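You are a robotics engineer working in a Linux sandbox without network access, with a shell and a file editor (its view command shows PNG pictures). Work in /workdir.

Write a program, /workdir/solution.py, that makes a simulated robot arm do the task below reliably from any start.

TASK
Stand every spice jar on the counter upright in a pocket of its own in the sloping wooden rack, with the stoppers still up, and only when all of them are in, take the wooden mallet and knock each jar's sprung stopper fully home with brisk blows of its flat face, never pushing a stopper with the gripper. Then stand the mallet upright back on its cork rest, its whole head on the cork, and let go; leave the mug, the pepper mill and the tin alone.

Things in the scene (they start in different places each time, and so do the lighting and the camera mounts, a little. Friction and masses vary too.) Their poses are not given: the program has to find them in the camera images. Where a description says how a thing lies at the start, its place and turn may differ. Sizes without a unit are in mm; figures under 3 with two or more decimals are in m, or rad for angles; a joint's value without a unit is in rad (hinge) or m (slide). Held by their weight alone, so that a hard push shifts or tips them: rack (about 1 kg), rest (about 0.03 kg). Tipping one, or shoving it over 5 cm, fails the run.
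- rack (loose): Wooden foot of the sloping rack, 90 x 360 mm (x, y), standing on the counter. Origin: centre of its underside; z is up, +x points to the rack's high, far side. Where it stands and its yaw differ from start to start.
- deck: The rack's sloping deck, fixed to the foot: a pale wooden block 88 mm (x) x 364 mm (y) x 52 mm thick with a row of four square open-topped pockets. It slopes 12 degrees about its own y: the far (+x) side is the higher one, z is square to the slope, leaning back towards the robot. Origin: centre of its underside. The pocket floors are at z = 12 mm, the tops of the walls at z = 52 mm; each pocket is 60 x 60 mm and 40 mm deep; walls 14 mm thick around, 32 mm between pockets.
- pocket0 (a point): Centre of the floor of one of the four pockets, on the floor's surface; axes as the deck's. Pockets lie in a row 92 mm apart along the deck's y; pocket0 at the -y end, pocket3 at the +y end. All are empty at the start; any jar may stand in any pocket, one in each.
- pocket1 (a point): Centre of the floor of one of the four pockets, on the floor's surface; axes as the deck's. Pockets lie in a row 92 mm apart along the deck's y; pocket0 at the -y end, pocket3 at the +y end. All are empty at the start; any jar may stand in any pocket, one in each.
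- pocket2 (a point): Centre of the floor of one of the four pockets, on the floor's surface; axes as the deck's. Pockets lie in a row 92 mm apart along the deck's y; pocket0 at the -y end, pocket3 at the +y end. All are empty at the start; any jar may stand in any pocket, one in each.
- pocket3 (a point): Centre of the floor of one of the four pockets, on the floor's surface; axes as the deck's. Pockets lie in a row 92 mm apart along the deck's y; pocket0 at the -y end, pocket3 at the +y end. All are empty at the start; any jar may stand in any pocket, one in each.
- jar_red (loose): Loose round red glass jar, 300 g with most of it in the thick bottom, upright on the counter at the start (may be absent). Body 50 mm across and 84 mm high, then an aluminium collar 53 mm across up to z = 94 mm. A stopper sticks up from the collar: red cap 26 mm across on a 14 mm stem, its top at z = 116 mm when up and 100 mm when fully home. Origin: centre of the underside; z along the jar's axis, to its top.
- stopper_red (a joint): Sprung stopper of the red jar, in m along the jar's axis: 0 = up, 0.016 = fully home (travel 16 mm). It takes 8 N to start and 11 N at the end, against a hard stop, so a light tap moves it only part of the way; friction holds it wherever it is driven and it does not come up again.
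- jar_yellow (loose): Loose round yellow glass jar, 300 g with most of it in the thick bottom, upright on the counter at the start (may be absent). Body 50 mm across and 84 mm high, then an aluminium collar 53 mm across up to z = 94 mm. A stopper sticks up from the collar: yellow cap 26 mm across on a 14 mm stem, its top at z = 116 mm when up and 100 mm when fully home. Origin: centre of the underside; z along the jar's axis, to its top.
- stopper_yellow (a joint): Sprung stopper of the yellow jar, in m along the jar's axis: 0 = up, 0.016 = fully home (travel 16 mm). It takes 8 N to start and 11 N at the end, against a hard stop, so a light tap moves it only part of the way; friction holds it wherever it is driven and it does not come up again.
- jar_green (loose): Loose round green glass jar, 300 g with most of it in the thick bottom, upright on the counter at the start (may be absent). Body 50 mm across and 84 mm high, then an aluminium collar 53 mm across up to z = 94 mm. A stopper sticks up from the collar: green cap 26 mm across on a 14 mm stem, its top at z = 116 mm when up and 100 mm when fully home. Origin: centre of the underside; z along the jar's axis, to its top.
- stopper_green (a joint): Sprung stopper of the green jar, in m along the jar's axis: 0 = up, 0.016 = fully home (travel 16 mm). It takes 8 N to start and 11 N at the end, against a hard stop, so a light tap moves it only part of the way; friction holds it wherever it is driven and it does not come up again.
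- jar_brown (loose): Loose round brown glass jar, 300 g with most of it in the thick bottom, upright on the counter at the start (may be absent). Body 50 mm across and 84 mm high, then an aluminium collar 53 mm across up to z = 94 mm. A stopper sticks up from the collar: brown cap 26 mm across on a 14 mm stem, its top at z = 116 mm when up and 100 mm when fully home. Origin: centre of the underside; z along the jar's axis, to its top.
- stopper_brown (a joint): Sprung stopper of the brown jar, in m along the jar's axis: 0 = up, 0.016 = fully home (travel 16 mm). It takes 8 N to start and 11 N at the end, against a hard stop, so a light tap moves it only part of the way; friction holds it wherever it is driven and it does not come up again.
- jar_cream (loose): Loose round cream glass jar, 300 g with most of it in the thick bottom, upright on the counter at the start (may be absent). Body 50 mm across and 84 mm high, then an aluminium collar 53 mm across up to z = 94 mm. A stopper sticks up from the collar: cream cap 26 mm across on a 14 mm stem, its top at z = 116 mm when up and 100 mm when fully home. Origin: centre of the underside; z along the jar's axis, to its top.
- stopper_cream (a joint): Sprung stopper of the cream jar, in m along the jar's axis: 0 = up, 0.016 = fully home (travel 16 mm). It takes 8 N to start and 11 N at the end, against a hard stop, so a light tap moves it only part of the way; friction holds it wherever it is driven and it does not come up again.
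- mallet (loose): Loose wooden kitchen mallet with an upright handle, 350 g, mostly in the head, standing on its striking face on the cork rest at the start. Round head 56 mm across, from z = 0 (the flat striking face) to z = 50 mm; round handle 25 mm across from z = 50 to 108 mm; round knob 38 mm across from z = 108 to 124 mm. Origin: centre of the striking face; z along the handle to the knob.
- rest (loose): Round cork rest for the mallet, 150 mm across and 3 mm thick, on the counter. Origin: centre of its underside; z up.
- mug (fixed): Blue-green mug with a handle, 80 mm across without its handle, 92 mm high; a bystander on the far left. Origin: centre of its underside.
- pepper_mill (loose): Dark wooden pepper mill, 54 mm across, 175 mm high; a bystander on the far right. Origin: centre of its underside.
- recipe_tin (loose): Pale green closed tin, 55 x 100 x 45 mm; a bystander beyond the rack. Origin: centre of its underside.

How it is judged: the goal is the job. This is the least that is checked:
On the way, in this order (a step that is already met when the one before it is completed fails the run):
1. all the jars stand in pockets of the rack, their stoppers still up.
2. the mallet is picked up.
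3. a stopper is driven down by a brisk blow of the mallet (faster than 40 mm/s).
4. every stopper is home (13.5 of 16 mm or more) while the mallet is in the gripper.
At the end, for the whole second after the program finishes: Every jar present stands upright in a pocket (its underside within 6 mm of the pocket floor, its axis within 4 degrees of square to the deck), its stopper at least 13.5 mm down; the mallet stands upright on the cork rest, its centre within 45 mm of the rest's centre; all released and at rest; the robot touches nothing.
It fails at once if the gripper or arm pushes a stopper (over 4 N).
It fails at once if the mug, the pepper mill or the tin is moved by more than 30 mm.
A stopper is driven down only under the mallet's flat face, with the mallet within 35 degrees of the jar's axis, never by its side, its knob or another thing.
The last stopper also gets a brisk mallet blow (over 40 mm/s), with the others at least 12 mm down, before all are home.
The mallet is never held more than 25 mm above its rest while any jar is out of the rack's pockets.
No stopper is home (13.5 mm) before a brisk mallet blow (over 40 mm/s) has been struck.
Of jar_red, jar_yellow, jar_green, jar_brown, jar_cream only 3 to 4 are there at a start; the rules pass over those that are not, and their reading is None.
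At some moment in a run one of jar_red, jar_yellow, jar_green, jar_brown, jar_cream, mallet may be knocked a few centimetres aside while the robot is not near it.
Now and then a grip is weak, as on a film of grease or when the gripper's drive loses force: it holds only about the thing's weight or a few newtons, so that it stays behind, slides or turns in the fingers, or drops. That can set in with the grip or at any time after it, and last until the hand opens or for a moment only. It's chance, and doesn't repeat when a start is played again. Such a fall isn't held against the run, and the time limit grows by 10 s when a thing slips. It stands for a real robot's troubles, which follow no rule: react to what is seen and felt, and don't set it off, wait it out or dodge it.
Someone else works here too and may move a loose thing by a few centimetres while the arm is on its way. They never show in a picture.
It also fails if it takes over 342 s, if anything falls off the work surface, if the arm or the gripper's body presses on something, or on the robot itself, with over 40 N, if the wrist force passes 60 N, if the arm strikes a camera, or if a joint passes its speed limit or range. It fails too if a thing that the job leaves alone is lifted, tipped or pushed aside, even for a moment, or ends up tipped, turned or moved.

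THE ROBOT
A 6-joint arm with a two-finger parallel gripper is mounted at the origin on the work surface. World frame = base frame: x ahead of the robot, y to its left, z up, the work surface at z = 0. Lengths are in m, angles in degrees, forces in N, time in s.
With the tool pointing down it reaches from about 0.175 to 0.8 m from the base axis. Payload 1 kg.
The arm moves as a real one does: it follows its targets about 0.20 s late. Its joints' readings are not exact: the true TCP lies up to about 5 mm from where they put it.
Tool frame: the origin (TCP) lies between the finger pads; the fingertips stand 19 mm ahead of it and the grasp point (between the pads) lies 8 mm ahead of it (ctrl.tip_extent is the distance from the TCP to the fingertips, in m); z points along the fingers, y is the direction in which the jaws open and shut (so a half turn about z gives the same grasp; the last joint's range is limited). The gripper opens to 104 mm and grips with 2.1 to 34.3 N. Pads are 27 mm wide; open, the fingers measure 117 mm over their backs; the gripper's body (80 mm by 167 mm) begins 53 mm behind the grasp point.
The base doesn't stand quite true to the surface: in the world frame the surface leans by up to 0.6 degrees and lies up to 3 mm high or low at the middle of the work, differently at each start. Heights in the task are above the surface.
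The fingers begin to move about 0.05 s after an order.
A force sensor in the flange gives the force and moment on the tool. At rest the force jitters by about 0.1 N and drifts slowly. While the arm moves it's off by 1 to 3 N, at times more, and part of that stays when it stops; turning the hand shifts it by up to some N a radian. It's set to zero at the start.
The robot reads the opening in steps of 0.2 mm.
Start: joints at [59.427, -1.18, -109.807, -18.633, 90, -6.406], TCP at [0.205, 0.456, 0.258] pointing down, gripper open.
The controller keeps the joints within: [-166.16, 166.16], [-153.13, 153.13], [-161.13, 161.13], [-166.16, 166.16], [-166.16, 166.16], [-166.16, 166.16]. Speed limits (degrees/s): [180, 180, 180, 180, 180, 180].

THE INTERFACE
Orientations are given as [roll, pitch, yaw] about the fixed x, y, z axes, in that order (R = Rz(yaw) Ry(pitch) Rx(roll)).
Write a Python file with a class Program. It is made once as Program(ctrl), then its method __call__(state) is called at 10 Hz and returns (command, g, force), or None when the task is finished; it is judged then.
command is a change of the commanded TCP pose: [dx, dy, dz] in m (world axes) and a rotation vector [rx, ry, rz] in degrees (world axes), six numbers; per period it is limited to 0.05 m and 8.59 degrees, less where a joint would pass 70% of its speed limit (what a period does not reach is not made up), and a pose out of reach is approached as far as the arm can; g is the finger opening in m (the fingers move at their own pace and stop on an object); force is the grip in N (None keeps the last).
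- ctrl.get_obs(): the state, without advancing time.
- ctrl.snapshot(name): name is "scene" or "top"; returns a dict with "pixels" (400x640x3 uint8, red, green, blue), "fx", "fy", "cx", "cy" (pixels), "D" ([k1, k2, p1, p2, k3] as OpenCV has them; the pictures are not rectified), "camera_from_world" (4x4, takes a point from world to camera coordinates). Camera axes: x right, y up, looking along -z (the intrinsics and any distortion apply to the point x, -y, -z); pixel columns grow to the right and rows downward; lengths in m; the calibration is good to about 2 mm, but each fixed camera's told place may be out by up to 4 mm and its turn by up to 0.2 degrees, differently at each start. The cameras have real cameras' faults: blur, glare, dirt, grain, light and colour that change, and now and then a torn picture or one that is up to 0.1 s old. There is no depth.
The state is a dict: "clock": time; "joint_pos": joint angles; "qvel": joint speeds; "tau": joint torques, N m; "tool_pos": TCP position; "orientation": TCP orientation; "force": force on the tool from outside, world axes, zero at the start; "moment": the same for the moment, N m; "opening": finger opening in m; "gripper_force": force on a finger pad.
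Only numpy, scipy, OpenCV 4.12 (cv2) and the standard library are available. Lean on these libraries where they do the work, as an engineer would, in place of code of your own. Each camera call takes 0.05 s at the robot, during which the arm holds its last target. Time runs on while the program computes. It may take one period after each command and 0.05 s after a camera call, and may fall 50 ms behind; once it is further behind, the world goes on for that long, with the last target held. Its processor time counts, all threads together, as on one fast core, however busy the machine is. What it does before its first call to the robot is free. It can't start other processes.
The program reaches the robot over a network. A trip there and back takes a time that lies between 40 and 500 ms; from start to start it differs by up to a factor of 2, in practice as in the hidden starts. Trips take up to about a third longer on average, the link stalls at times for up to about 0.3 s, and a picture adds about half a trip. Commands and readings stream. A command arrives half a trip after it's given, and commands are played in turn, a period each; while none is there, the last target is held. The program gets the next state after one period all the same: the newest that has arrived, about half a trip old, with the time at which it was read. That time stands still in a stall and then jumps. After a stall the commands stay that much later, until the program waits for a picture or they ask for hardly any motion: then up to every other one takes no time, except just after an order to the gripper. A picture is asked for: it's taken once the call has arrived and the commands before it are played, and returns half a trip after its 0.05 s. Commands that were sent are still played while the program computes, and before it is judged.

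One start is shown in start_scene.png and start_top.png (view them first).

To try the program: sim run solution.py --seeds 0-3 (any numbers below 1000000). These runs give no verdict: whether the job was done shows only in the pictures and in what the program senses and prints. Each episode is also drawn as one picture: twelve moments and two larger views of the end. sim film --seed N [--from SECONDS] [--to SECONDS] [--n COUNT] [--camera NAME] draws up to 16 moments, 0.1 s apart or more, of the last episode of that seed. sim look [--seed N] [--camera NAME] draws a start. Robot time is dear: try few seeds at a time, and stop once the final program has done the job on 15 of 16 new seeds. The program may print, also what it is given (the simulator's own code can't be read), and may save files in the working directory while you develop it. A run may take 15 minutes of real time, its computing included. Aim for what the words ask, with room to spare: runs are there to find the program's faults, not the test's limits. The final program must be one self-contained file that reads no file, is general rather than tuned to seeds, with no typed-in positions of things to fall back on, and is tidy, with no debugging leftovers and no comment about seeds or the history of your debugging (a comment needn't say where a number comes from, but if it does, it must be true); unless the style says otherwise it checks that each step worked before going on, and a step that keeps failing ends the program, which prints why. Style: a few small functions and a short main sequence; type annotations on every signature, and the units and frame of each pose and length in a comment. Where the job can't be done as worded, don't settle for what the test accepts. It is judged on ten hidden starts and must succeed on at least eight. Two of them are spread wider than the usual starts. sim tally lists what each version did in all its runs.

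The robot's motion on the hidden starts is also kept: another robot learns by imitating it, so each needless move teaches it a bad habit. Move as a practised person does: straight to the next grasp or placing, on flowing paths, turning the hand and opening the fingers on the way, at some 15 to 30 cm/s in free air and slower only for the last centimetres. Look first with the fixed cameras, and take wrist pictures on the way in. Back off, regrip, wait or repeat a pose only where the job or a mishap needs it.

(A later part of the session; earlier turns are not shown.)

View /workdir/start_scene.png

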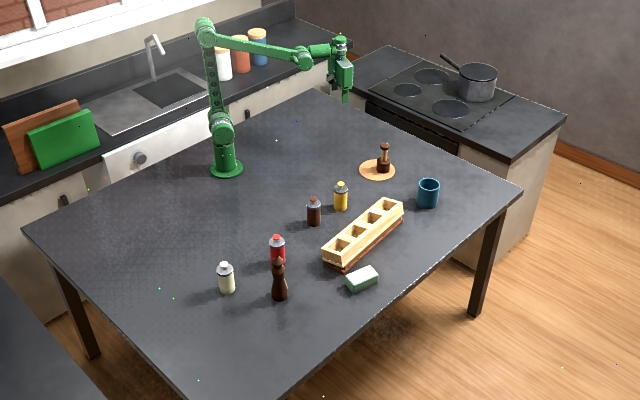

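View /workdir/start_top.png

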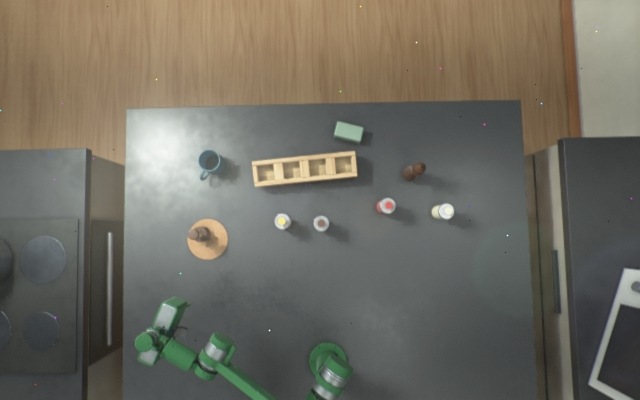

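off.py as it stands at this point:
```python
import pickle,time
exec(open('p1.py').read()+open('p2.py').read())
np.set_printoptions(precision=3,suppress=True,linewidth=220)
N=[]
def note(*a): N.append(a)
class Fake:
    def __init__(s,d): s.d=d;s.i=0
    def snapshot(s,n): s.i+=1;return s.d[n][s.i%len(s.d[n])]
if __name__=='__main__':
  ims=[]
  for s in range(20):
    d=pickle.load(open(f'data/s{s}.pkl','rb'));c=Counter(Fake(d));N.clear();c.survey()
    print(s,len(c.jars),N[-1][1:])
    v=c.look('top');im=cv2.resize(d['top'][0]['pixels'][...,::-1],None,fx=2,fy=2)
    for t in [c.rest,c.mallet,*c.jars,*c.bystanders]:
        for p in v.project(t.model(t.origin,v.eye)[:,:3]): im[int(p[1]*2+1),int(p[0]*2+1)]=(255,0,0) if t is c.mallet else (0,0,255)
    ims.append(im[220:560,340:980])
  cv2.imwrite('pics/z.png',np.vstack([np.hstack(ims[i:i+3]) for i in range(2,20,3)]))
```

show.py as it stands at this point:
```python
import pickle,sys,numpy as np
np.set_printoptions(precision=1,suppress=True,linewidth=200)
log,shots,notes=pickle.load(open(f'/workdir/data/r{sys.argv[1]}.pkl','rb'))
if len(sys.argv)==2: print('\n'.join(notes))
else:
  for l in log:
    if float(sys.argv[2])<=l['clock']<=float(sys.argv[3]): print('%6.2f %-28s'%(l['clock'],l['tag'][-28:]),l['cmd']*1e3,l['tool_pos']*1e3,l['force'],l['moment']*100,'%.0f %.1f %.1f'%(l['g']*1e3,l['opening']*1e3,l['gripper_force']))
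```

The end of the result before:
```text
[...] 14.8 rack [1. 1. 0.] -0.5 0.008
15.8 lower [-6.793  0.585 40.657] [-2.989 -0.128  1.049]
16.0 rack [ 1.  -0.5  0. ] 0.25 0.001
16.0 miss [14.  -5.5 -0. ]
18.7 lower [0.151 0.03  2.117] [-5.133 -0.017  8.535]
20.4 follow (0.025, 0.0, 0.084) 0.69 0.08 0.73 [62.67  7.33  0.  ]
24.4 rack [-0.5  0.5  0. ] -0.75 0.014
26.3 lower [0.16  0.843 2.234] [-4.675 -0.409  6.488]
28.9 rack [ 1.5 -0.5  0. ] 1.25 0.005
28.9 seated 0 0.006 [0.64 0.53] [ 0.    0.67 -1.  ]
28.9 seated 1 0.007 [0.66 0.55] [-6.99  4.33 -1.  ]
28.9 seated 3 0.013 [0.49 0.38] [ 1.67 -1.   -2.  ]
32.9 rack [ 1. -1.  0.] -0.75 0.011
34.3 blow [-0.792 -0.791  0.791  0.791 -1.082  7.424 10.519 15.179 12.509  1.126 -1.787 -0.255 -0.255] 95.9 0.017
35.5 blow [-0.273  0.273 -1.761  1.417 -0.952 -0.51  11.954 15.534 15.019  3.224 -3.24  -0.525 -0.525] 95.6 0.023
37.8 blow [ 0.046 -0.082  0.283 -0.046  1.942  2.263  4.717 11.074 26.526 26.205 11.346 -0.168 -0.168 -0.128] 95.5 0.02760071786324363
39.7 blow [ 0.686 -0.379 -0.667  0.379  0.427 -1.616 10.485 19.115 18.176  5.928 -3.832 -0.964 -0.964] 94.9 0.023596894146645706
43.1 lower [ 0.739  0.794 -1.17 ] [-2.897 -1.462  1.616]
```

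```bash
cd /workdir; cat > t9.py <<'E'
from off import *
ims=[]
for s,T in ((5,11.6),(5,20.4),(6,23.4),(12,16.0)):
    log,shots,notes=pickle.load(open(f'data/r{s}.pkl','rb'))
    d={'top':[x[1] for x in shots[:3]],'scene':[shots[3][1]]};c=Counter(Fake(d));c.survey()
    S=[x for x in shots if x[2]['clock']>T][:3];top=View(S[0][1],np.zeros(2));sc=View(S[1][1],c.shifts['scene']);st=S[0][2]
    c.track_rack(top);D=deck_axes(c.yaw)
    R=Rotation.from_euler('xyz',st['orientation'],degrees=True).as_matrix()
    h=fit_hand(top,st['tool_pos'],R,.012);b=h+R[:,2]*.09
    k=min(range(4),key=lambda k:np.linalg.norm(c.racked(k).origin-b));m=c.racked(k).point(.04)
    print(s,'bottom by plate',(b-m)@D*1e3,'tilt',np.degrees(-R[:,2]@D)[:2],st['force'])
    print(*[n for n in notes if T-6<float(n.split()[0])<T and('locate' in n or 'offset' in n)],sep='\n')
    for v,x,at,EE in((sc,S[1][1],b+.05*UP,[stack_model(JAR,-R[:,2])(b,sc.eye)]),(top,S[0][1],b+.2*UP,[plate_outline(h,R)])):
        im=cv2.resize(x['pixels'][...,::-1],None,fx=9,fy=9,interpolation=cv2.INTER_CUBIC)
        for E in EE+[rack_model(c.yaw)(c.deck,v.eye)]:
            for p in v.project(E[:,:3]): cv2.circle(im,tuple(((p+.5)*9).astype(int)),1,(255,0,0),-1)
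        u=(v.project(at)*9).astype(int);ims.append(im[u[1]-300:u[1]+300,u[0]-230:u[0]+230])
cv2.imwrite('pics/z.png',np.vstack([np.hstack(ims[i::2]) for i in(0,1)]))
E
python3 t9.py; python3 show.py 12 12 16 | cut -c1-7,20-
```

View /workdir/pics/z.png

```text
5 bottom by plate [-1.002  1.679 -1.546] tilt [-0.131 -0.396] [-1.844 -0.535 -3.255]
8.3 locate True [2. 3. 0.] [0.221 1.045 0.132]
8.6 offset [-0.543 -0.    90.132]
10.3 locate True [0.5 0.  0. ] [-2.391 -3.337 -0.96 ]
5 bottom by plate [ 5.062  1.979 -1.075] tilt [-0.657 -0.245] [-1.541 -0.68   0.993]
17.2 locate True [0. 1. 0.] [0.323 1.434 0.915]
17.5 offset [-1.006  0.    90.915]
19.2 locate True [-1.  0.  0.] [-2.406 -1.104 -1.261]
6 bottom by plate [-1.59  -4.964  0.951] tilt [-0.384  0.283] [-1.519  0.08   1.351]
20.1 locate True [-0.5 -3.   0. ] [ 0.065 -1.41   0.343]
20.6 offset [ 1.404 -0.    90.343]
22.2 locate True [ 0.5 -3.   0. ] [ 1.044 -0.104 -0.252]
12 bottom by plate [5.743 0.659 1.345] tilt [-0.698 -0.008] [-0.097  0.112  1.999]
12.4 locate True [1. 2. 0.] [-1.034  0.546  0.453]
12.7 offset [ 0.951  0.    90.453]
14.8 locate True [0.5 1.5 0. ] [-1.237 -0.208 -0.49 ]
 12.08 each_in/wait_for [530.2  24.8  89. ] [530.4  24.9  98.9] [-1.   1.4 -1. ] [-11.   -4.    4.7] 82 82.0 0.0
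 12.18 each_in/wait_for [530.2  24.8  89. ] [530.5  24.9  93.5] [-0.7  0.5  0. ] [-0.6 -3.5  2.2] 82 82.0 0.0
 12.28 r/grasp/close_on [530.2  24.8  89. ] [530.6  24.9  91. ] [-0.4  1.3  0.4] [-4.9 -2.1  2.5] 46 82.0 0.0
 12.38 r/grasp/close_on [530.6  24.9  89.5] [530.6  24.9  90. ] [-0.9  1.  -0.2] [-5.3 -4.3  2.9] 46 82.0 0.0
 12.67 sert/travel/move [530.6  24.9  92.7] [530.7  24.4  89.4] [-0.8  1.6  0.6] [-12.3  -0.8   4.4] 46 52.2 34.0
 12.77 sert/travel/move [530.6  24.9 100.7] [530.7  24.4  89.4] [-0.9  1.6  0.9] [-14.7   1.4   4.3] 46 52.2 34.0
 12.87 sert/travel/move [530.6  24.9 113.5] [530.7  24.4  89.4] [-0.9  1.4  0.9] [-16.2   1.9   4.3] 46 52.2 34.0
 12.97 sert/travel/move [530.9  24.8 131.5] [529.5  24.8  89.4] [-0.9  2.3 -1.6] [-8.5  2.2  3.2] 46 52.2 34.0
 13.07 sert/travel/move [532.   24.7 151.4] [527.9  25.5  91.9] [-0.8  1.3 -4. ] [-6.2 -5.8  4.8] 46 52.2 34.0
 13.17 sert/travel/move [535.   24.4 168.3] [527.8  25.2  97.6] [-0.6  1.3 -4.5] [-9.3  1.2  3.7] 46 52.2 34.0
 13.27 sert/travel/move [540.1  23.8 179.4] [528.8  24.5 109.4] [-0.1  0.8 -4.4] [-10.3  -7.1   4.2] 46 52.2 34.0
 13.37 sert/travel/move [546.9  23.1 183.1] [529.7  24.7 125. ] [-0.2  2.  -4.4] [-9.  -3.1  3.8] 46 52.2 34.0
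 13.47 sert/travel/move [554.5  22.2 182.9] [531.4  24.9 142.5] [-1.2  1.  -3.8] [-6.4 -3.7  4.6] 46 52.2 34.0
 13.57 sert/travel/move [562.1  21.4 182.8] [534.4  24.7 158.7] [ 0.1  0.7 -3.5] [-5.9 -0.1  1.3] 46 52.2 34.0
 13.67 sert/travel/move [569.7  20.5 182.6] [538.9  24.3 170.6] [-1.9  0.  -4.2] [-5.7 -2.3  4.7] 46 52.2 34.0
 13.77 sert/travel/move [577.3  19.7 182.4] [544.2  23.8 177.3] [-1.2  0.8 -3.6] [-5.6  4.6  2.2] 46 52.2 34.0
 13.87 sert/travel/move [584.9  18.8 182.2] [551.1  23.2 180.7] [-1.   0.6 -2.1] [-1.3 -0.2  3.2] 46 52.2 34.0
 13.97 sert/travel/move [592.6  18.  182. ] [558.2  22.4 181.5] [-0.7  0.6 -3.7] [-1.4  4.9  4.6] 46 52.2 34.0
 14.07 sert/travel/move [599.4  17.2 181.8] [565.6  21.7 181.6] [ 0.6  0.2 -3.2] [-0.4 10.8  1.4] 46 52.2 34.0
 14.17 sert/travel/move [604.3  16.6 181.7] [573.1  20.8 181.5] [-1.1  0.9 -4. ] [-0.2  8.1  3.2] 46 52.2 34.0
 14.27 sert/travel/move [607.   16.4 181.6] [580.7  20.  181.3] [-0.7 -0.6 -3.3] [ 1.6 13.8  1.7] 46 52.2 34.0
 14.37 sert/travel/move [607.7  16.3 181.6] [588.1  19.2 181.1] [-1.  -0.8 -3.8] [-0.1 15.8  0.4] 46 52.2 34.0
 14.47 /insert/wait_for [607.7  16.3 181.6] [594.7  18.5 180.9] [-0.6  1.  -2.9] [ 1.9 17.7 -0. ] 46 52.2 34.0
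 14.57 /insert/wait_for [607.7  16.3 181.6] [599.8  17.9 180.7] [-0.   0.2 -4.2] [ 3.2 17.8  0.4] 46 52.2 34.0
 14.67 /insert/wait_for [607.7  16.3 181.6] [603.1  17.5 180.6] [-0.6  0.8 -5.1] [ 0.  17.3  1.2] 46 52.2 34.0
 14.77 nsert/lower/move [607.5  16.8 180.4] [604.9  17.3 180.6] [-0.6 -0.5 -4. ] [ 6.9 25.2  2.1] 46 52.2 34.0
 15.10 nsert/lower/move [608.5  17.2 178.3] [607.2  16.4 181.1] [-0.8 -0.7 -4.1] [ 6.  22.3  3.6] 46 52.2 34.0
 15.20 nsert/lower/move [609.9  17.5 174.7] [607.5  16.3 181.1] [-1.2 -0.4 -4.1] [ 5.6 21.6  2.2] 46 52.2 34.0
 15.30 nsert/lower/move [611.3  17.7 170. ] [607.9  16.2 180.7] [-1.2 -0.8 -4. ] [ 7.4 22.5  6.2] 46 52.2 34.0
 15.40 nsert/lower/move [612.3  17.5 165.2] [608.7  16.1 179.4] [-0.5  0.5 -4.1] [ 1.5 24.  -0.8] 46 52.2 34.0
 15.49 nsert/lower/move [613.3  17.4 160.3] [609.7  16.1 177.1] [-0.6  0.6 -3.2] [ 2.2 27.7 -1.2] 46 52.2 34.0
 15.60 nsert/lower/move [614.3  17.3 155.4] [611.   16.6 173.1] [-0.7  0.8 -3.3] [ 3.9 25.6 -2.9] 46 52.2 34.0
 15.70 nsert/lower/move [615.4  17.1 150.5] [612.1  16.8 168.7] [-0.9 -0.6 -3.4] [ 6.8 27.2  2.6] 46 52.2 34.0
 15.80 r/insert/lower   [612.5  17.5 164.2] [614.   17.  165.5] [-3.  -0.1  1. ] [ 1.  41.4  1. ] 46 52.2 34.0
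 15.90 /insert/wait_for [612.5  17.5 164.2] [617.4  17.7 165.9] [-8.   0.1  9.9] [-11.3  77.5  -6. ] 46 52.2 34.0
 16.00 r/insert/move    [612.3  17.5 165.1] [619.7  18.  166. ] [-6.2  0.3 10.9] [-7.  44.6 -2.1] 46 52.2 34.0
```

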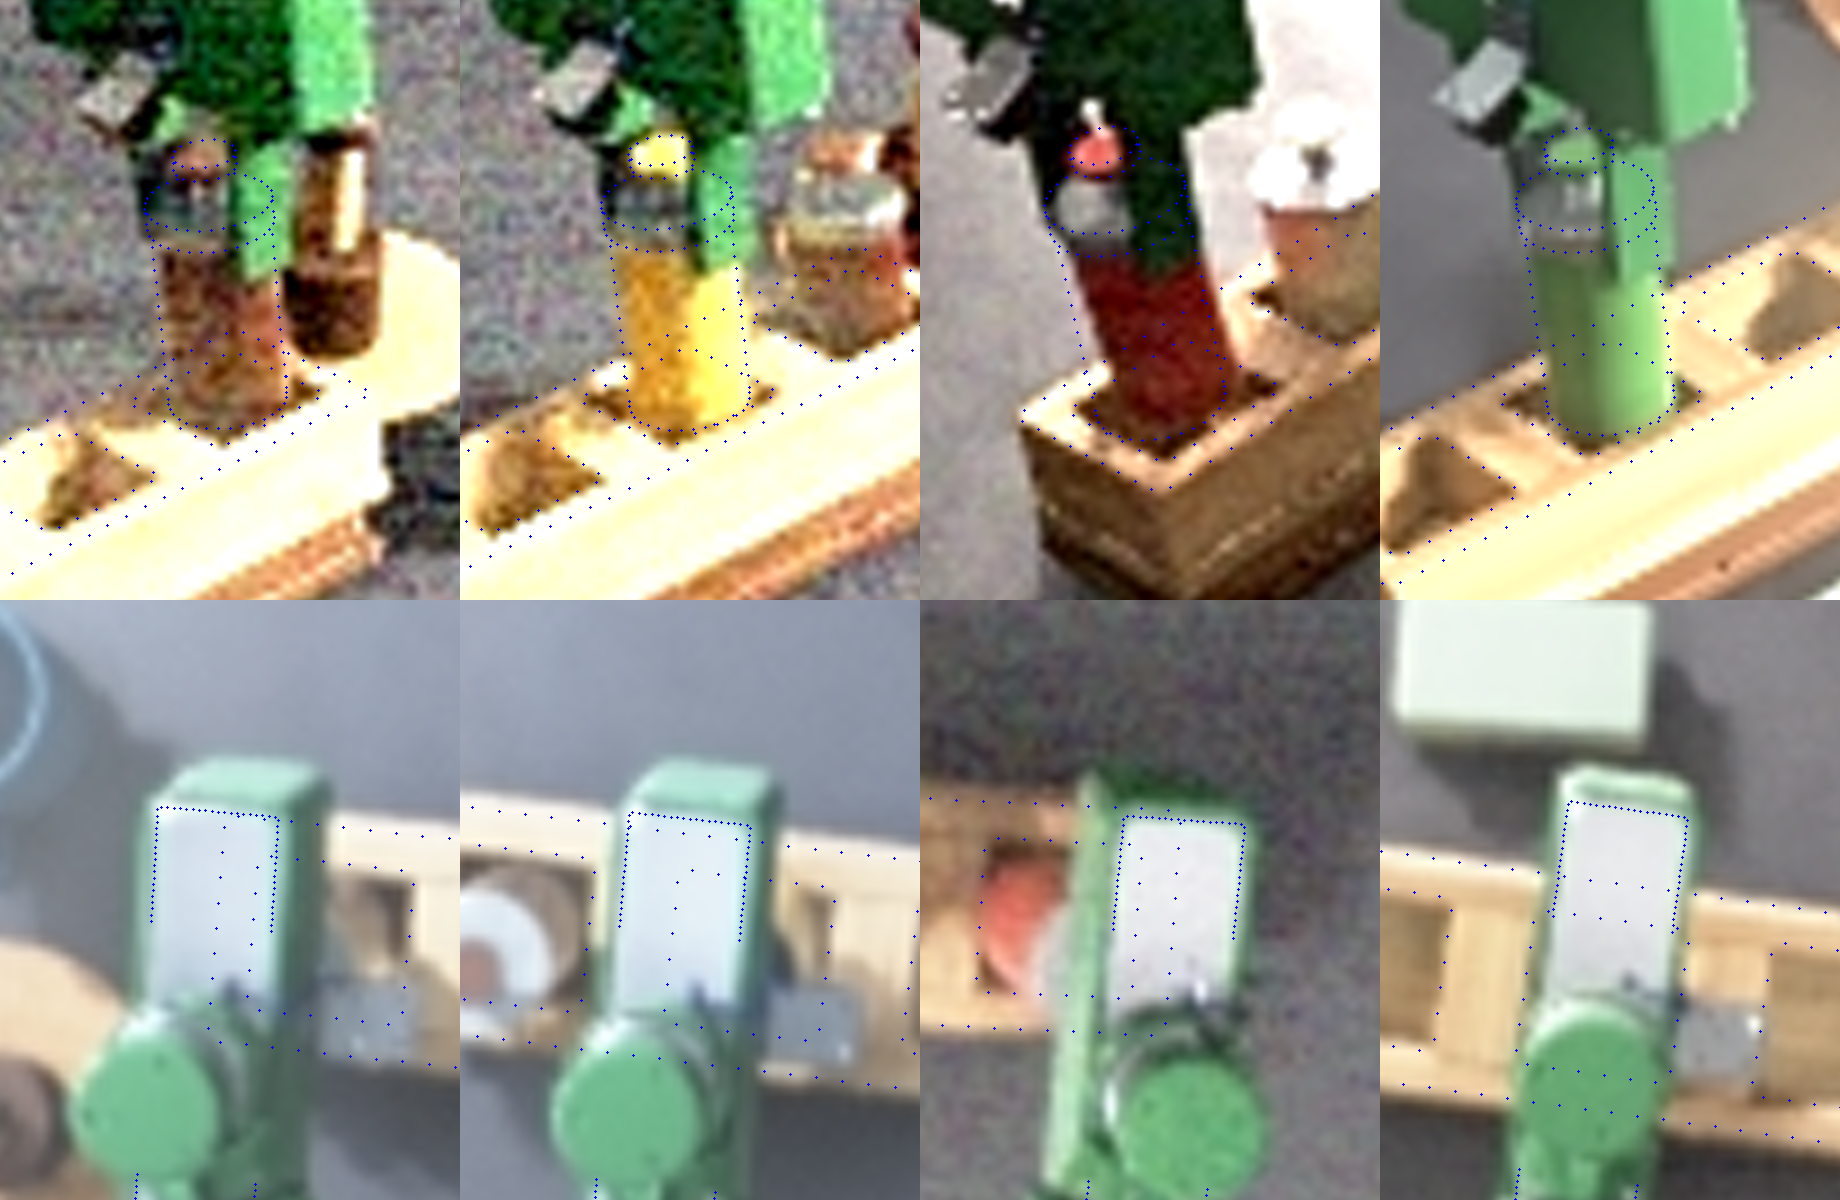

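```bash
cd /workdir; python3 show.py 6 20 23.4 | cut -c1-7,20-;  python3 show.py 10 12 16 | cut -c1-7,20-; python3 show.py 11 35 38.5 | cut -c1-7,20-
```

```text
 20.07 r/grasp/close_on [ 515.8 -298.7   92. ] [ 516.1 -298.7   94. ] [-1.6  1.5 -0.1] [ 3.2  6.3 -0.6] 46 82.0 0.0
 20.15 r/grasp/close_on [ 515.9 -299.1   92.3] [ 516.2 -298.8   93.1] [-1.3  1.3  0.7] [ 2.1  2.5 -0.5] 46 82.0 0.0
 20.57 sert/travel/move [ 515.9 -299.1   95.5] [ 515.9 -299.1   92.3] [-2.2  0.3  1.4] [-1.   5.1 -3.2] 46 52.2 34.0
 20.67 sert/travel/move [ 515.9 -299.1  103.5] [ 515.9 -299.1   92.3] [-2.4  0.3  1.7] [ 0.3  7.  -3.3] 46 52.2 34.0
 20.77 sert/travel/move [ 515.9 -299.1  116.3] [ 515.9 -299.1   92.3] [-2.2  0.4  1.6] [ 0.9  6.9 -4.7] 46 52.2 34.0
 20.87 sert/travel/move [ 516.  -296.4  133.6] [ 515.7 -298.7   92.3] [-1.2 -1.5  1. ] [-16.2 -15.   -5.1] 46 52.2 34.0
 20.97 sert/travel/move [ 516.1 -288.9  152.4] [ 513.9 -297.    93.3] [-2.6  0.8 -4.1] [ 3.9 12.7 -4. ] 46 52.2 34.0
 21.07 sert/travel/move [ 516.5 -274.   168.3] [ 513.6 -296.8  101.3] [-1.5  0.7 -4.7] [ 4.3  5.7 -0.2] 46 52.2 34.0
 21.17 sert/travel/move [ 517.  -252.2  178.7] [ 514.3 -297.4  116.1] [-1.8  0.1 -3.5] [-1.7  2.  -3. ] 46 52.2 34.0
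 21.27 sert/travel/move [ 517.6 -226.4  182.4] [ 514.6 -293.9  134.4] [-1.6  0.6 -4.6] [-4.1 10.1 -3.8] 46 52.2 34.0
 21.38 sert/travel/move [ 518.2 -199.8  182. ] [ 516.2 -285.5  152.8] [-0.5 -0.1 -2.8] [-8.6  7.7 -3.1] 46 52.2 34.0
 21.48 sert/travel/move [ 518.7 -179.5  181.7] [ 516.8 -270.1  167. ] [-1.4  0.3 -2.8] [-3.5 15.8 -5.1] 46 52.2 34.0
 21.57 sert/travel/move [ 519.  -167.6  181.5] [ 517.7 -249.   175.8] [-1.1 -1.3 -2.6] [-1.6 14.  -2.7] 46 52.2 34.0
 21.68 sert/travel/move [ 519.1 -163.4  181.5] [ 518.5 -224.7  179.7] [-1.1 -0.3 -2.8] [ 1.3 16.8 -3.8] 46 52.2 34.0
 21.77 /insert/wait_for [ 519.1 -163.4  181.5] [ 519.3 -202.2  180.6] [-1.7  0.9 -2.3] [ 3.4 26.4 -2.4] 46 52.2 34.0
 21.87 /insert/wait_for [ 519.1 -163.4  181.5] [ 520.1 -182.4  180.9] [-2.   0.4 -1.5] [ 9.9 26.3 -1.4] 46 52.2 34.0
 21.97 /insert/wait_for [ 519.1 -163.4  181.5] [ 519.9 -170.8  180.8] [-1.6  1.4 -3.9] [12.  30.3 -1.6] 46 52.2 34.0
 22.07 /insert/wait_for [ 519.1 -163.4  181.5] [ 519.4 -166.1  181.1] [-2.5  0.8 -3.4] [ 3.  32.4 -3.1] 46 52.2 34.0
 22.18 nsert/lower/move [ 519.7 -163.5  180.5] [ 519.3 -164.2  181.2] [-1.7  0.3 -3. ] [ 4.8 29.7 -2. ] 46 52.2 34.0
 22.48 nsert/lower/move [ 520.8 -163.6  178.3] [ 519.1 -163.4  181.2] [-1.7  0.  -3.2] [-0.4 30.6 -3.5] 46 52.2 34.0
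 22.57 nsert/lower/move [ 522.2 -163.6  174.7] [ 519.2 -163.3  181.2] [-2.   0.1 -3.5] [ 1.2 32.7 -6.7] 46 52.2 34.0
 22.68 nsert/lower/move [ 523.6 -163.7  170.1] [ 519.4 -163.2  181.5] [-1.8  0.8 -4.1] [ 4.4 36.4 -2.6] 46 52.2 34.0
 22.77 nsert/lower/move [ 524.7 -163.7  165.2] [ 519.9 -163.1  180.6] [-1.7  0.7 -3.2] [ 2.5 32.1 -2.3] 46 52.2 34.0
 22.88 nsert/lower/move [ 525.7 -163.8  160.3] [ 520.9 -163.   177.3] [-1.8  0.6 -2.7] [-0.3 30.  -3.3] 46 52.2 34.0
 22.98 nsert/lower/move [ 526.7 -163.8  155.4] [ 522.1 -163.   173.2] [-1.3  1.  -2.7] [ 0.2 29.5 -0.6] 46 52.2 34.0
 23.07 nsert/lower/move [ 527.8 -163.9  150.5] [ 523.4 -163.1  169.3] [-1.9  0.  -3.1] [ 1.8 31.1 -3. ] 46 52.2 34.0
 23.17 r/insert/lower   [ 524.8 -163.7  164.5] [ 525.1 -164.   165.6] [-3.4 -1.2  0.5] [-14.7  48.5  -6.1] 46 52.2 34.0
 23.27 /insert/wait_for [ 524.8 -163.7  164.5] [ 526.6 -167.8  163.8] [-6.3 -2.4  7.9] [-28.1  80.4  -5. ] 46 52.2 34.0
 23.37 r/insert/move    [ 524.6 -163.7  165.5] [ 529.1 -168.7  163. ] [-5.3 -2.5  9.7] [-26.2  41.2  -7.9] 46 52.2 34.0
 12.05 r/grasp/close_on [539.6  21.7  92.4] [539.6  22.   92.8] [ 0.1 -0.  -0.1] [1.4 0.1 0.3] 46 82.0 0.0
 12.29 sert/travel/move [539.6  21.7  95.6] [539.6  21.7  92.2] [-0.3 -0.9  0.1] [ 4.3 -4.5 -1.4] 46 52.2 34.0
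 12.39 sert/travel/move [539.6  21.7 103.6] [539.6  21.7  92.2] [-0.2 -0.8  0.5] [ 3.1 -2.4 -2.5] 46 52.2 34.0
 12.49 t_for            [539.6  21.7 103.6] [539.4  21.7  92.1] [-0.4 -0.7  0.5] [ 4.   3.8 -2.6] 46 52.6 9.7
 12.59 t_for            [539.6  21.7 103.6] [538.3  21.7  92.4] [ 0.2 -0.6 -1.3] [ 1.4 -4.7 -1. ] 46 52.6 9.3
 12.69 t_for            [539.6  21.7 103.6] [537.8  21.7  96.2] [-0.  -0.5 -1.6] [ 3.2 11.1  0.1] 46 52.6 9.3
 12.79 t_for            [539.6  21.7 103.6] [538.2  21.6  99.6] [-0.1 -0.6 -1. ] [ 2.9 11.4 -2.7] 46 52.6 9.3
 12.89 er/move          [539.9  21.7 102.6] [538.7  21.6 101.5] [-0.9 -0.7 -0.6] [ 2.9 10.3 -3.2] 46 52.6 9.3
 12.96 er/move          [540.3  21.6 100.4] [538.9  21.6 102.1] [-0.6 -0.5 -0.4] [ 0.8 11.4 -2.1] 46 52.6 9.3
 12.96 er/move          [540.7  21.6  97.4] [538.9  21.6 102.1] [-0.6 -0.5 -0.4] [ 0.8 11.4 -2.1] 46 52.6 9.3
 13.19 er/move          [541.   21.5  94.2] [539.4  21.6 102.8] [-1.  -0.2 -0.7] [ 2.5 10.5 -2.7] 46 52.6 9.3
 13.30 er/move          [541.   21.5  91.8] [540.   21.5 103. ] [-1.4 -0.5 -0.1] [ 3.3 20.5 -2.7] 46 52.6 9.3
 13.39 er/move          [541.   21.5  89.8] [541.   21.5 102.3] [-1.3 -0.4  0.9] [ 5.5 18.4 -1.6] 46 52.6 9.3
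 13.49 er/move          [541.   21.5  87.8] [541.4  21.5  99.4] [-0.6 -0.1  1.7] [ 1.  17.   2.2] 46 52.6 9.3
 13.59 er/move          [541.   21.5  85.8] [542.   21.4  96.6] [-1.2 -1.   1.3] [ 2.6 15.6 -3.2] 46 52.6 9.3
 13.69 er/move          [541.   21.5  83.8] [542.1  21.4  93.9] [-0.9 -0.2  1.3] [ 1.1  2.9 -2.9] 46 52.6 9.3
 13.80 er/move          [541.   21.5  81.8] [542.1  21.4  91.3] [ 0.5 -1.1  1.3] [ -1.6 -11.1  -0.2] 46 52.6 9.3
 13.90 er/move          [541.   21.5  79.8] [541.9  21.3  89. ] [ 1.4 -0.3  1. ] [ -2.2 -11.9   1.8] 46 52.6 9.3
 14.00 er/move          [541.   21.5  77.8] [541.5  21.2  86.6] [ 0.7 -0.3  1.1] [ -1.3 -13.9  -1. ] 46 52.6 9.3
 14.10 er/move          [541.   21.5  75.8] [541.3  21.1  84.3] [ 1.  -0.4  0.4] [ -0.8 -15.3   0.4] 46 52.4 9.3
 14.18 er/move          [541.   21.5  73.8] [541.2  21.1  82.5] [ 0.8 -0.4  0.5] [ -2.  -15.3  -0.5] 46 52.2 9.3
 14.29 er/move          [541.   21.5  71.8] [541.   20.9  80.1] [-0.8  0.3  0.9] [ -0.5 -12.1  -3.5] 46 51.8 9.2
 14.40 er/move          [541.   21.5  69.8] [541.   20.9  78. ] [-0.5 -0.4  0.9] [ -0.4 -10.7  -4.8] 46 51.8 9.3
 14.50 er/move          [541.   21.5  67.8] [541.   20.9  76. ] [ 0.1 -1.1  1.1] [  0.1 -10.3  -4. ] 46 51.8 9.3
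 14.59 er/move          [541.   21.5  65.8] [541.   20.9  74.2] [ 0.6 -0.7  0.8] [ -1.2 -11.4  -2.7] 46 51.8 9.3
 14.69 er/move          [541.   21.5  63.8] [541.   20.9  72.2] [0.1 0.3 1.1] [ -4.1 -11.1   0.3] 46 51.8 9.3
 14.80 er/move          [541.   21.5  61.8] [541.   20.8  70. ] [0.4 0.  0.2] [ -0.4 -10.1  -0.3] 46 51.8 9.3
 14.90 er/move          [541.   21.5  59.8] [540.9  20.8  67.9] [ 0.9 -0.5  0.6] [  0.5 -10.7  -3.8] 46 51.8 9.3
 14.99 er/move          [541.   21.5  57.8] [540.9  20.7  66.1] [ 0.5 -0.3  0.5] [ -0.9 -11.2  -0.5] 46 51.8 9.3
 15.10 er               [541.   21.5  63.9] [541.6  20.7  64.9] [-1.6 -0.   7.9] [ 2.4 73.   1.2] 46 51.0 34.0
 15.20 ease/wait_for    [541.   21.5  63.9] [542.7  21.   64.9] [-3.9 -0.7 14.2] [  7.9 111.   -0.7] 82 51.0 34.1
 15.30 ease/wait_for    [541.   21.5  63.9] [544.1  21.4  65. ] [-4.6 -0.6 17. ] [  4.1 128.8  -0. ] 82 51.0 34.1
 15.40 ease/wait_for    [541.   21.5  63.9] [544.2  21.5  64.8] [ 2.4 -0.8  4.3] [ -5.2 -43.2  -2. ] 82 52.2 1.0
 15.49 over/travel/move [541.   21.5  69.5] [540.4  21.8  61.4] [-0.2 -0.7 -0. ] [-0.5  0.5 -1.7] 82 70.9 0.0
 15.59 over/travel/move [541.   21.5  83.5] [539.9  22.4  61. ] [-0.5 -0.6  0.2] [ 4.3 -0.7 -3.7] 82 80.6 0.0
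 15.69 over/travel/move [541.   21.5 105.9] [539.7  22.9  61.2] [-0.6 -0.1 -0.5] [ 8.3  0.2 -2.1] 82 81.8 0.0
 15.79 over/travel/move [541.   21.5 132.1] [539.5  22.5  62.8] [ 0.2 -0.9 -0.8] [ 2.1  0.3 -0.3] 82 82.0 0.0
 15.89 over/travel/move [541.   21.4 151.9] [539.2  22.4  68.5] [-0.9 -1.1 -1.3] [ 2.3  1.1 -4.9] 82 82.0 0.0
 15.99 over/travel/move [541.   21.4 163.2] [539.8  22.2  81.2] [-0.7 -1.   0.8] [-0.4 -1.4 -3.6] 82 82.0 0.0
 35.05 t/grasp/close_on [489.8 350.5 118. ] [490.1 351.4 119.3] [0.6 0.6 0.8] [ 0.6  0.3 -0.1] 31 82.0 0.0
 35.15 t/grasp/close_on [490.1 351.5 118.1] [490.1 351.5 118.6] [0.2 0.5 0.7] [0.9 1.8 0.9] 31 82.0 0.0
 35.42 ravel/move       [490.1 351.5 121.3] [490.4 351.2 118.2] [0.9 0.2 0.2] [ 4.6 -6.7 -0.6] 31 37.4 34.0
 35.52 ravel/move       [490.1 351.5 129.3] [490.4 351.2 118.2] [ 0.8 -0.1  0.2] [ 2.8 -5.8  0.9] 31 37.4 34.0
 35.62 t_for            [490.1 351.5 129.3] [490.4 351.1 118.1] [0.7 0.6 0.2] [ 4.6 -9.3  0.1] 31 37.8 8.7
 35.72 t_for            [490.1 351.5 129.3] [489.6 350.6 118. ] [1.2 0.5 0.4] [  2.2 -19.4  -0.2] 31 37.8 7.4
 35.82 t_for            [490.1 351.5 129.3] [488.9 350.5 121.2] [ 1.1 -0.5  0.6] [ -1.5 -10.1  -1.6] 31 37.8 7.4
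 35.92 t_for            [490.1 351.5 129.3] [489.4 350.9 125.2] [ 0.7 -0.6  0. ] [-1.4 -8.  -0.9] 31 37.6 7.4
 36.02 er/move          [490.4 351.4 128.4] [489.6 351.1 127.2] [ 0.6 -1.2 -0.3] [-1.5 -5.6 -0.5] 31 37.6 7.4
 36.12 er/move          [491.  351.3 126.3] [489.7 351.2 128. ] [ 0.8 -1.4 -0.4] [-1.8 -4.6 -0.9] 31 37.6 7.4
 36.23 er/move          [491.5 351.2 123.2] [489.8 351.3 128.4] [ 0.9 -1.  -0.9] [-3.2 -3.5 -1.1] 31 37.6 7.4
 36.33 er/move          [491.8 351.2 120.1] [489.9 351.3 128.5] [ 0.7 -0.9 -0.9] [-4.2 -1.6  0.8] 31 37.6 7.4
 36.42 er/move          [491.8 351.2 117.6] [490.3 352.  128.6] [-0.3 -0.9  0.6] [-6.8 12.7  0.2] 31 37.6 7.4
 36.52 er/move          [491.8 351.2 115.6] [490.4 353.2 126.8] [-0.  -0.5  1.1] [ 0.  12.1 -0.5] 31 37.6 7.4
 36.62 er/move          [491.8 351.2 113.6] [490.5 354.4 124.2] [ 0.4 -0.3  1.1] [ 0.4  0.6 -0.9] 31 37.8 7.4
 36.73 er/move          [491.8 351.2 111.6] [490.9 354.1 121.1] [-0.4 -0.3  0.8] [ 4.9 22.2  0.2] 31 37.8 7.4
 36.83 er/move          [491.8 351.2 109.6] [491.1 353.1 118. ] [-0.6 -1.6  0.9] [ 4.9 23.7 -1.4] 31 37.8 7.4
 36.92 er/move          [491.8 351.2 107.6] [491.3 352.3 115.3] [-1.4 -0.6  0.5] [ 6.9 23.  -0.2] 31 37.8 7.4
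 37.02 er/move          [491.8 351.2 105.6] [491.6 351.7 113.1] [-0.8  0.4  0.6] [ 5.2 20.9 -1.4] 31 37.6 7.4
 37.12 er/move          [491.8 351.2 103.6] [491.8 351.3 111. ] [-0.9 -0.3  1.2] [ 5.2 18.9 -0.4] 31 37.6 7.4
 37.22 er/move          [491.8 351.2 101.6] [491.9 351.1 109.1] [-0.6 -0.   1.3] [ 5.1 16.8 -1. ] 31 37.6 7.4
 37.32 er/move          [491.8 351.2  99.6] [491.9 351.  107.1] [-0.8  0.1  1.8] [ 4.3 16.7  0.9] 31 37.6 7.4
 37.42 er/move          [491.8 351.2  97.6] [491.9 351.  104.9] [-0.2  0.5  1.1] [ 4.  17.6 -1.6] 31 37.4 7.4
 37.52 er/move          [491.8 351.2  95.6] [491.8 351.  103. ] [-1.4 -0.4  0.9] [ 5.2 21.6 -0.1] 31 37.2 7.4
 37.62 er/move          [491.8 351.2  93.6] [491.8 351.  101. ] [-0.4  0.7  1.9] [ 8.1 26.1 -0.7] 31 37.0 7.4
 37.73 er/move          [491.8 351.2  91.6] [491.8 351.   98.8] [-1.2 -0.1  1. ] [ 5.6 26.4  0.1] 31 37.0 7.4
 37.83 er/move          [491.8 351.2  89.6] [491.8 351.   96.8] [-1.3  0.   1.5] [ 6.5 25.5 -1.5] 31 37.0 7.4
 37.92 er/move          [491.8 351.2  87.6] [491.8 351.   94.8] [-1.2 -0.5  1.5] [ 6.6 23.2 -0.3] 31 37.0 7.4
 38.02 er/move          [491.8 351.2  85.6] [491.9 351.   93. ] [-1.6  0.4  0.8] [ 3.7 20.4  1.8] 31 36.8 7.4
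 38.12 er               [491.8 351.2  90.4] [492.1 351.3  91.4] [-2.3 -0.2  4.1] [ 2.5 48.3 -1.3] 31 36.2 34.0
 38.23 ease/wait_for    [491.8 351.2  90.4] [492.8 352.1  91.3] [-5.1 -0.1  8.7] [-7.  95.2 -0.4] 82 36.2 34.0
 38.32 ease/wait_for    [491.8 351.2  90.4] [493.3 352.5  91.3] [-4.3 -0.9 10.3] [-13.9 101.3   2.1] 82 36.2 34.0
 38.42 over/travel/move [491.8 351.2  96. ] [492.8 350.2  89.1] [ 0.  -1.5 -0.6] [-1.2  1.4  1.1] 82 46.1 0.0
```

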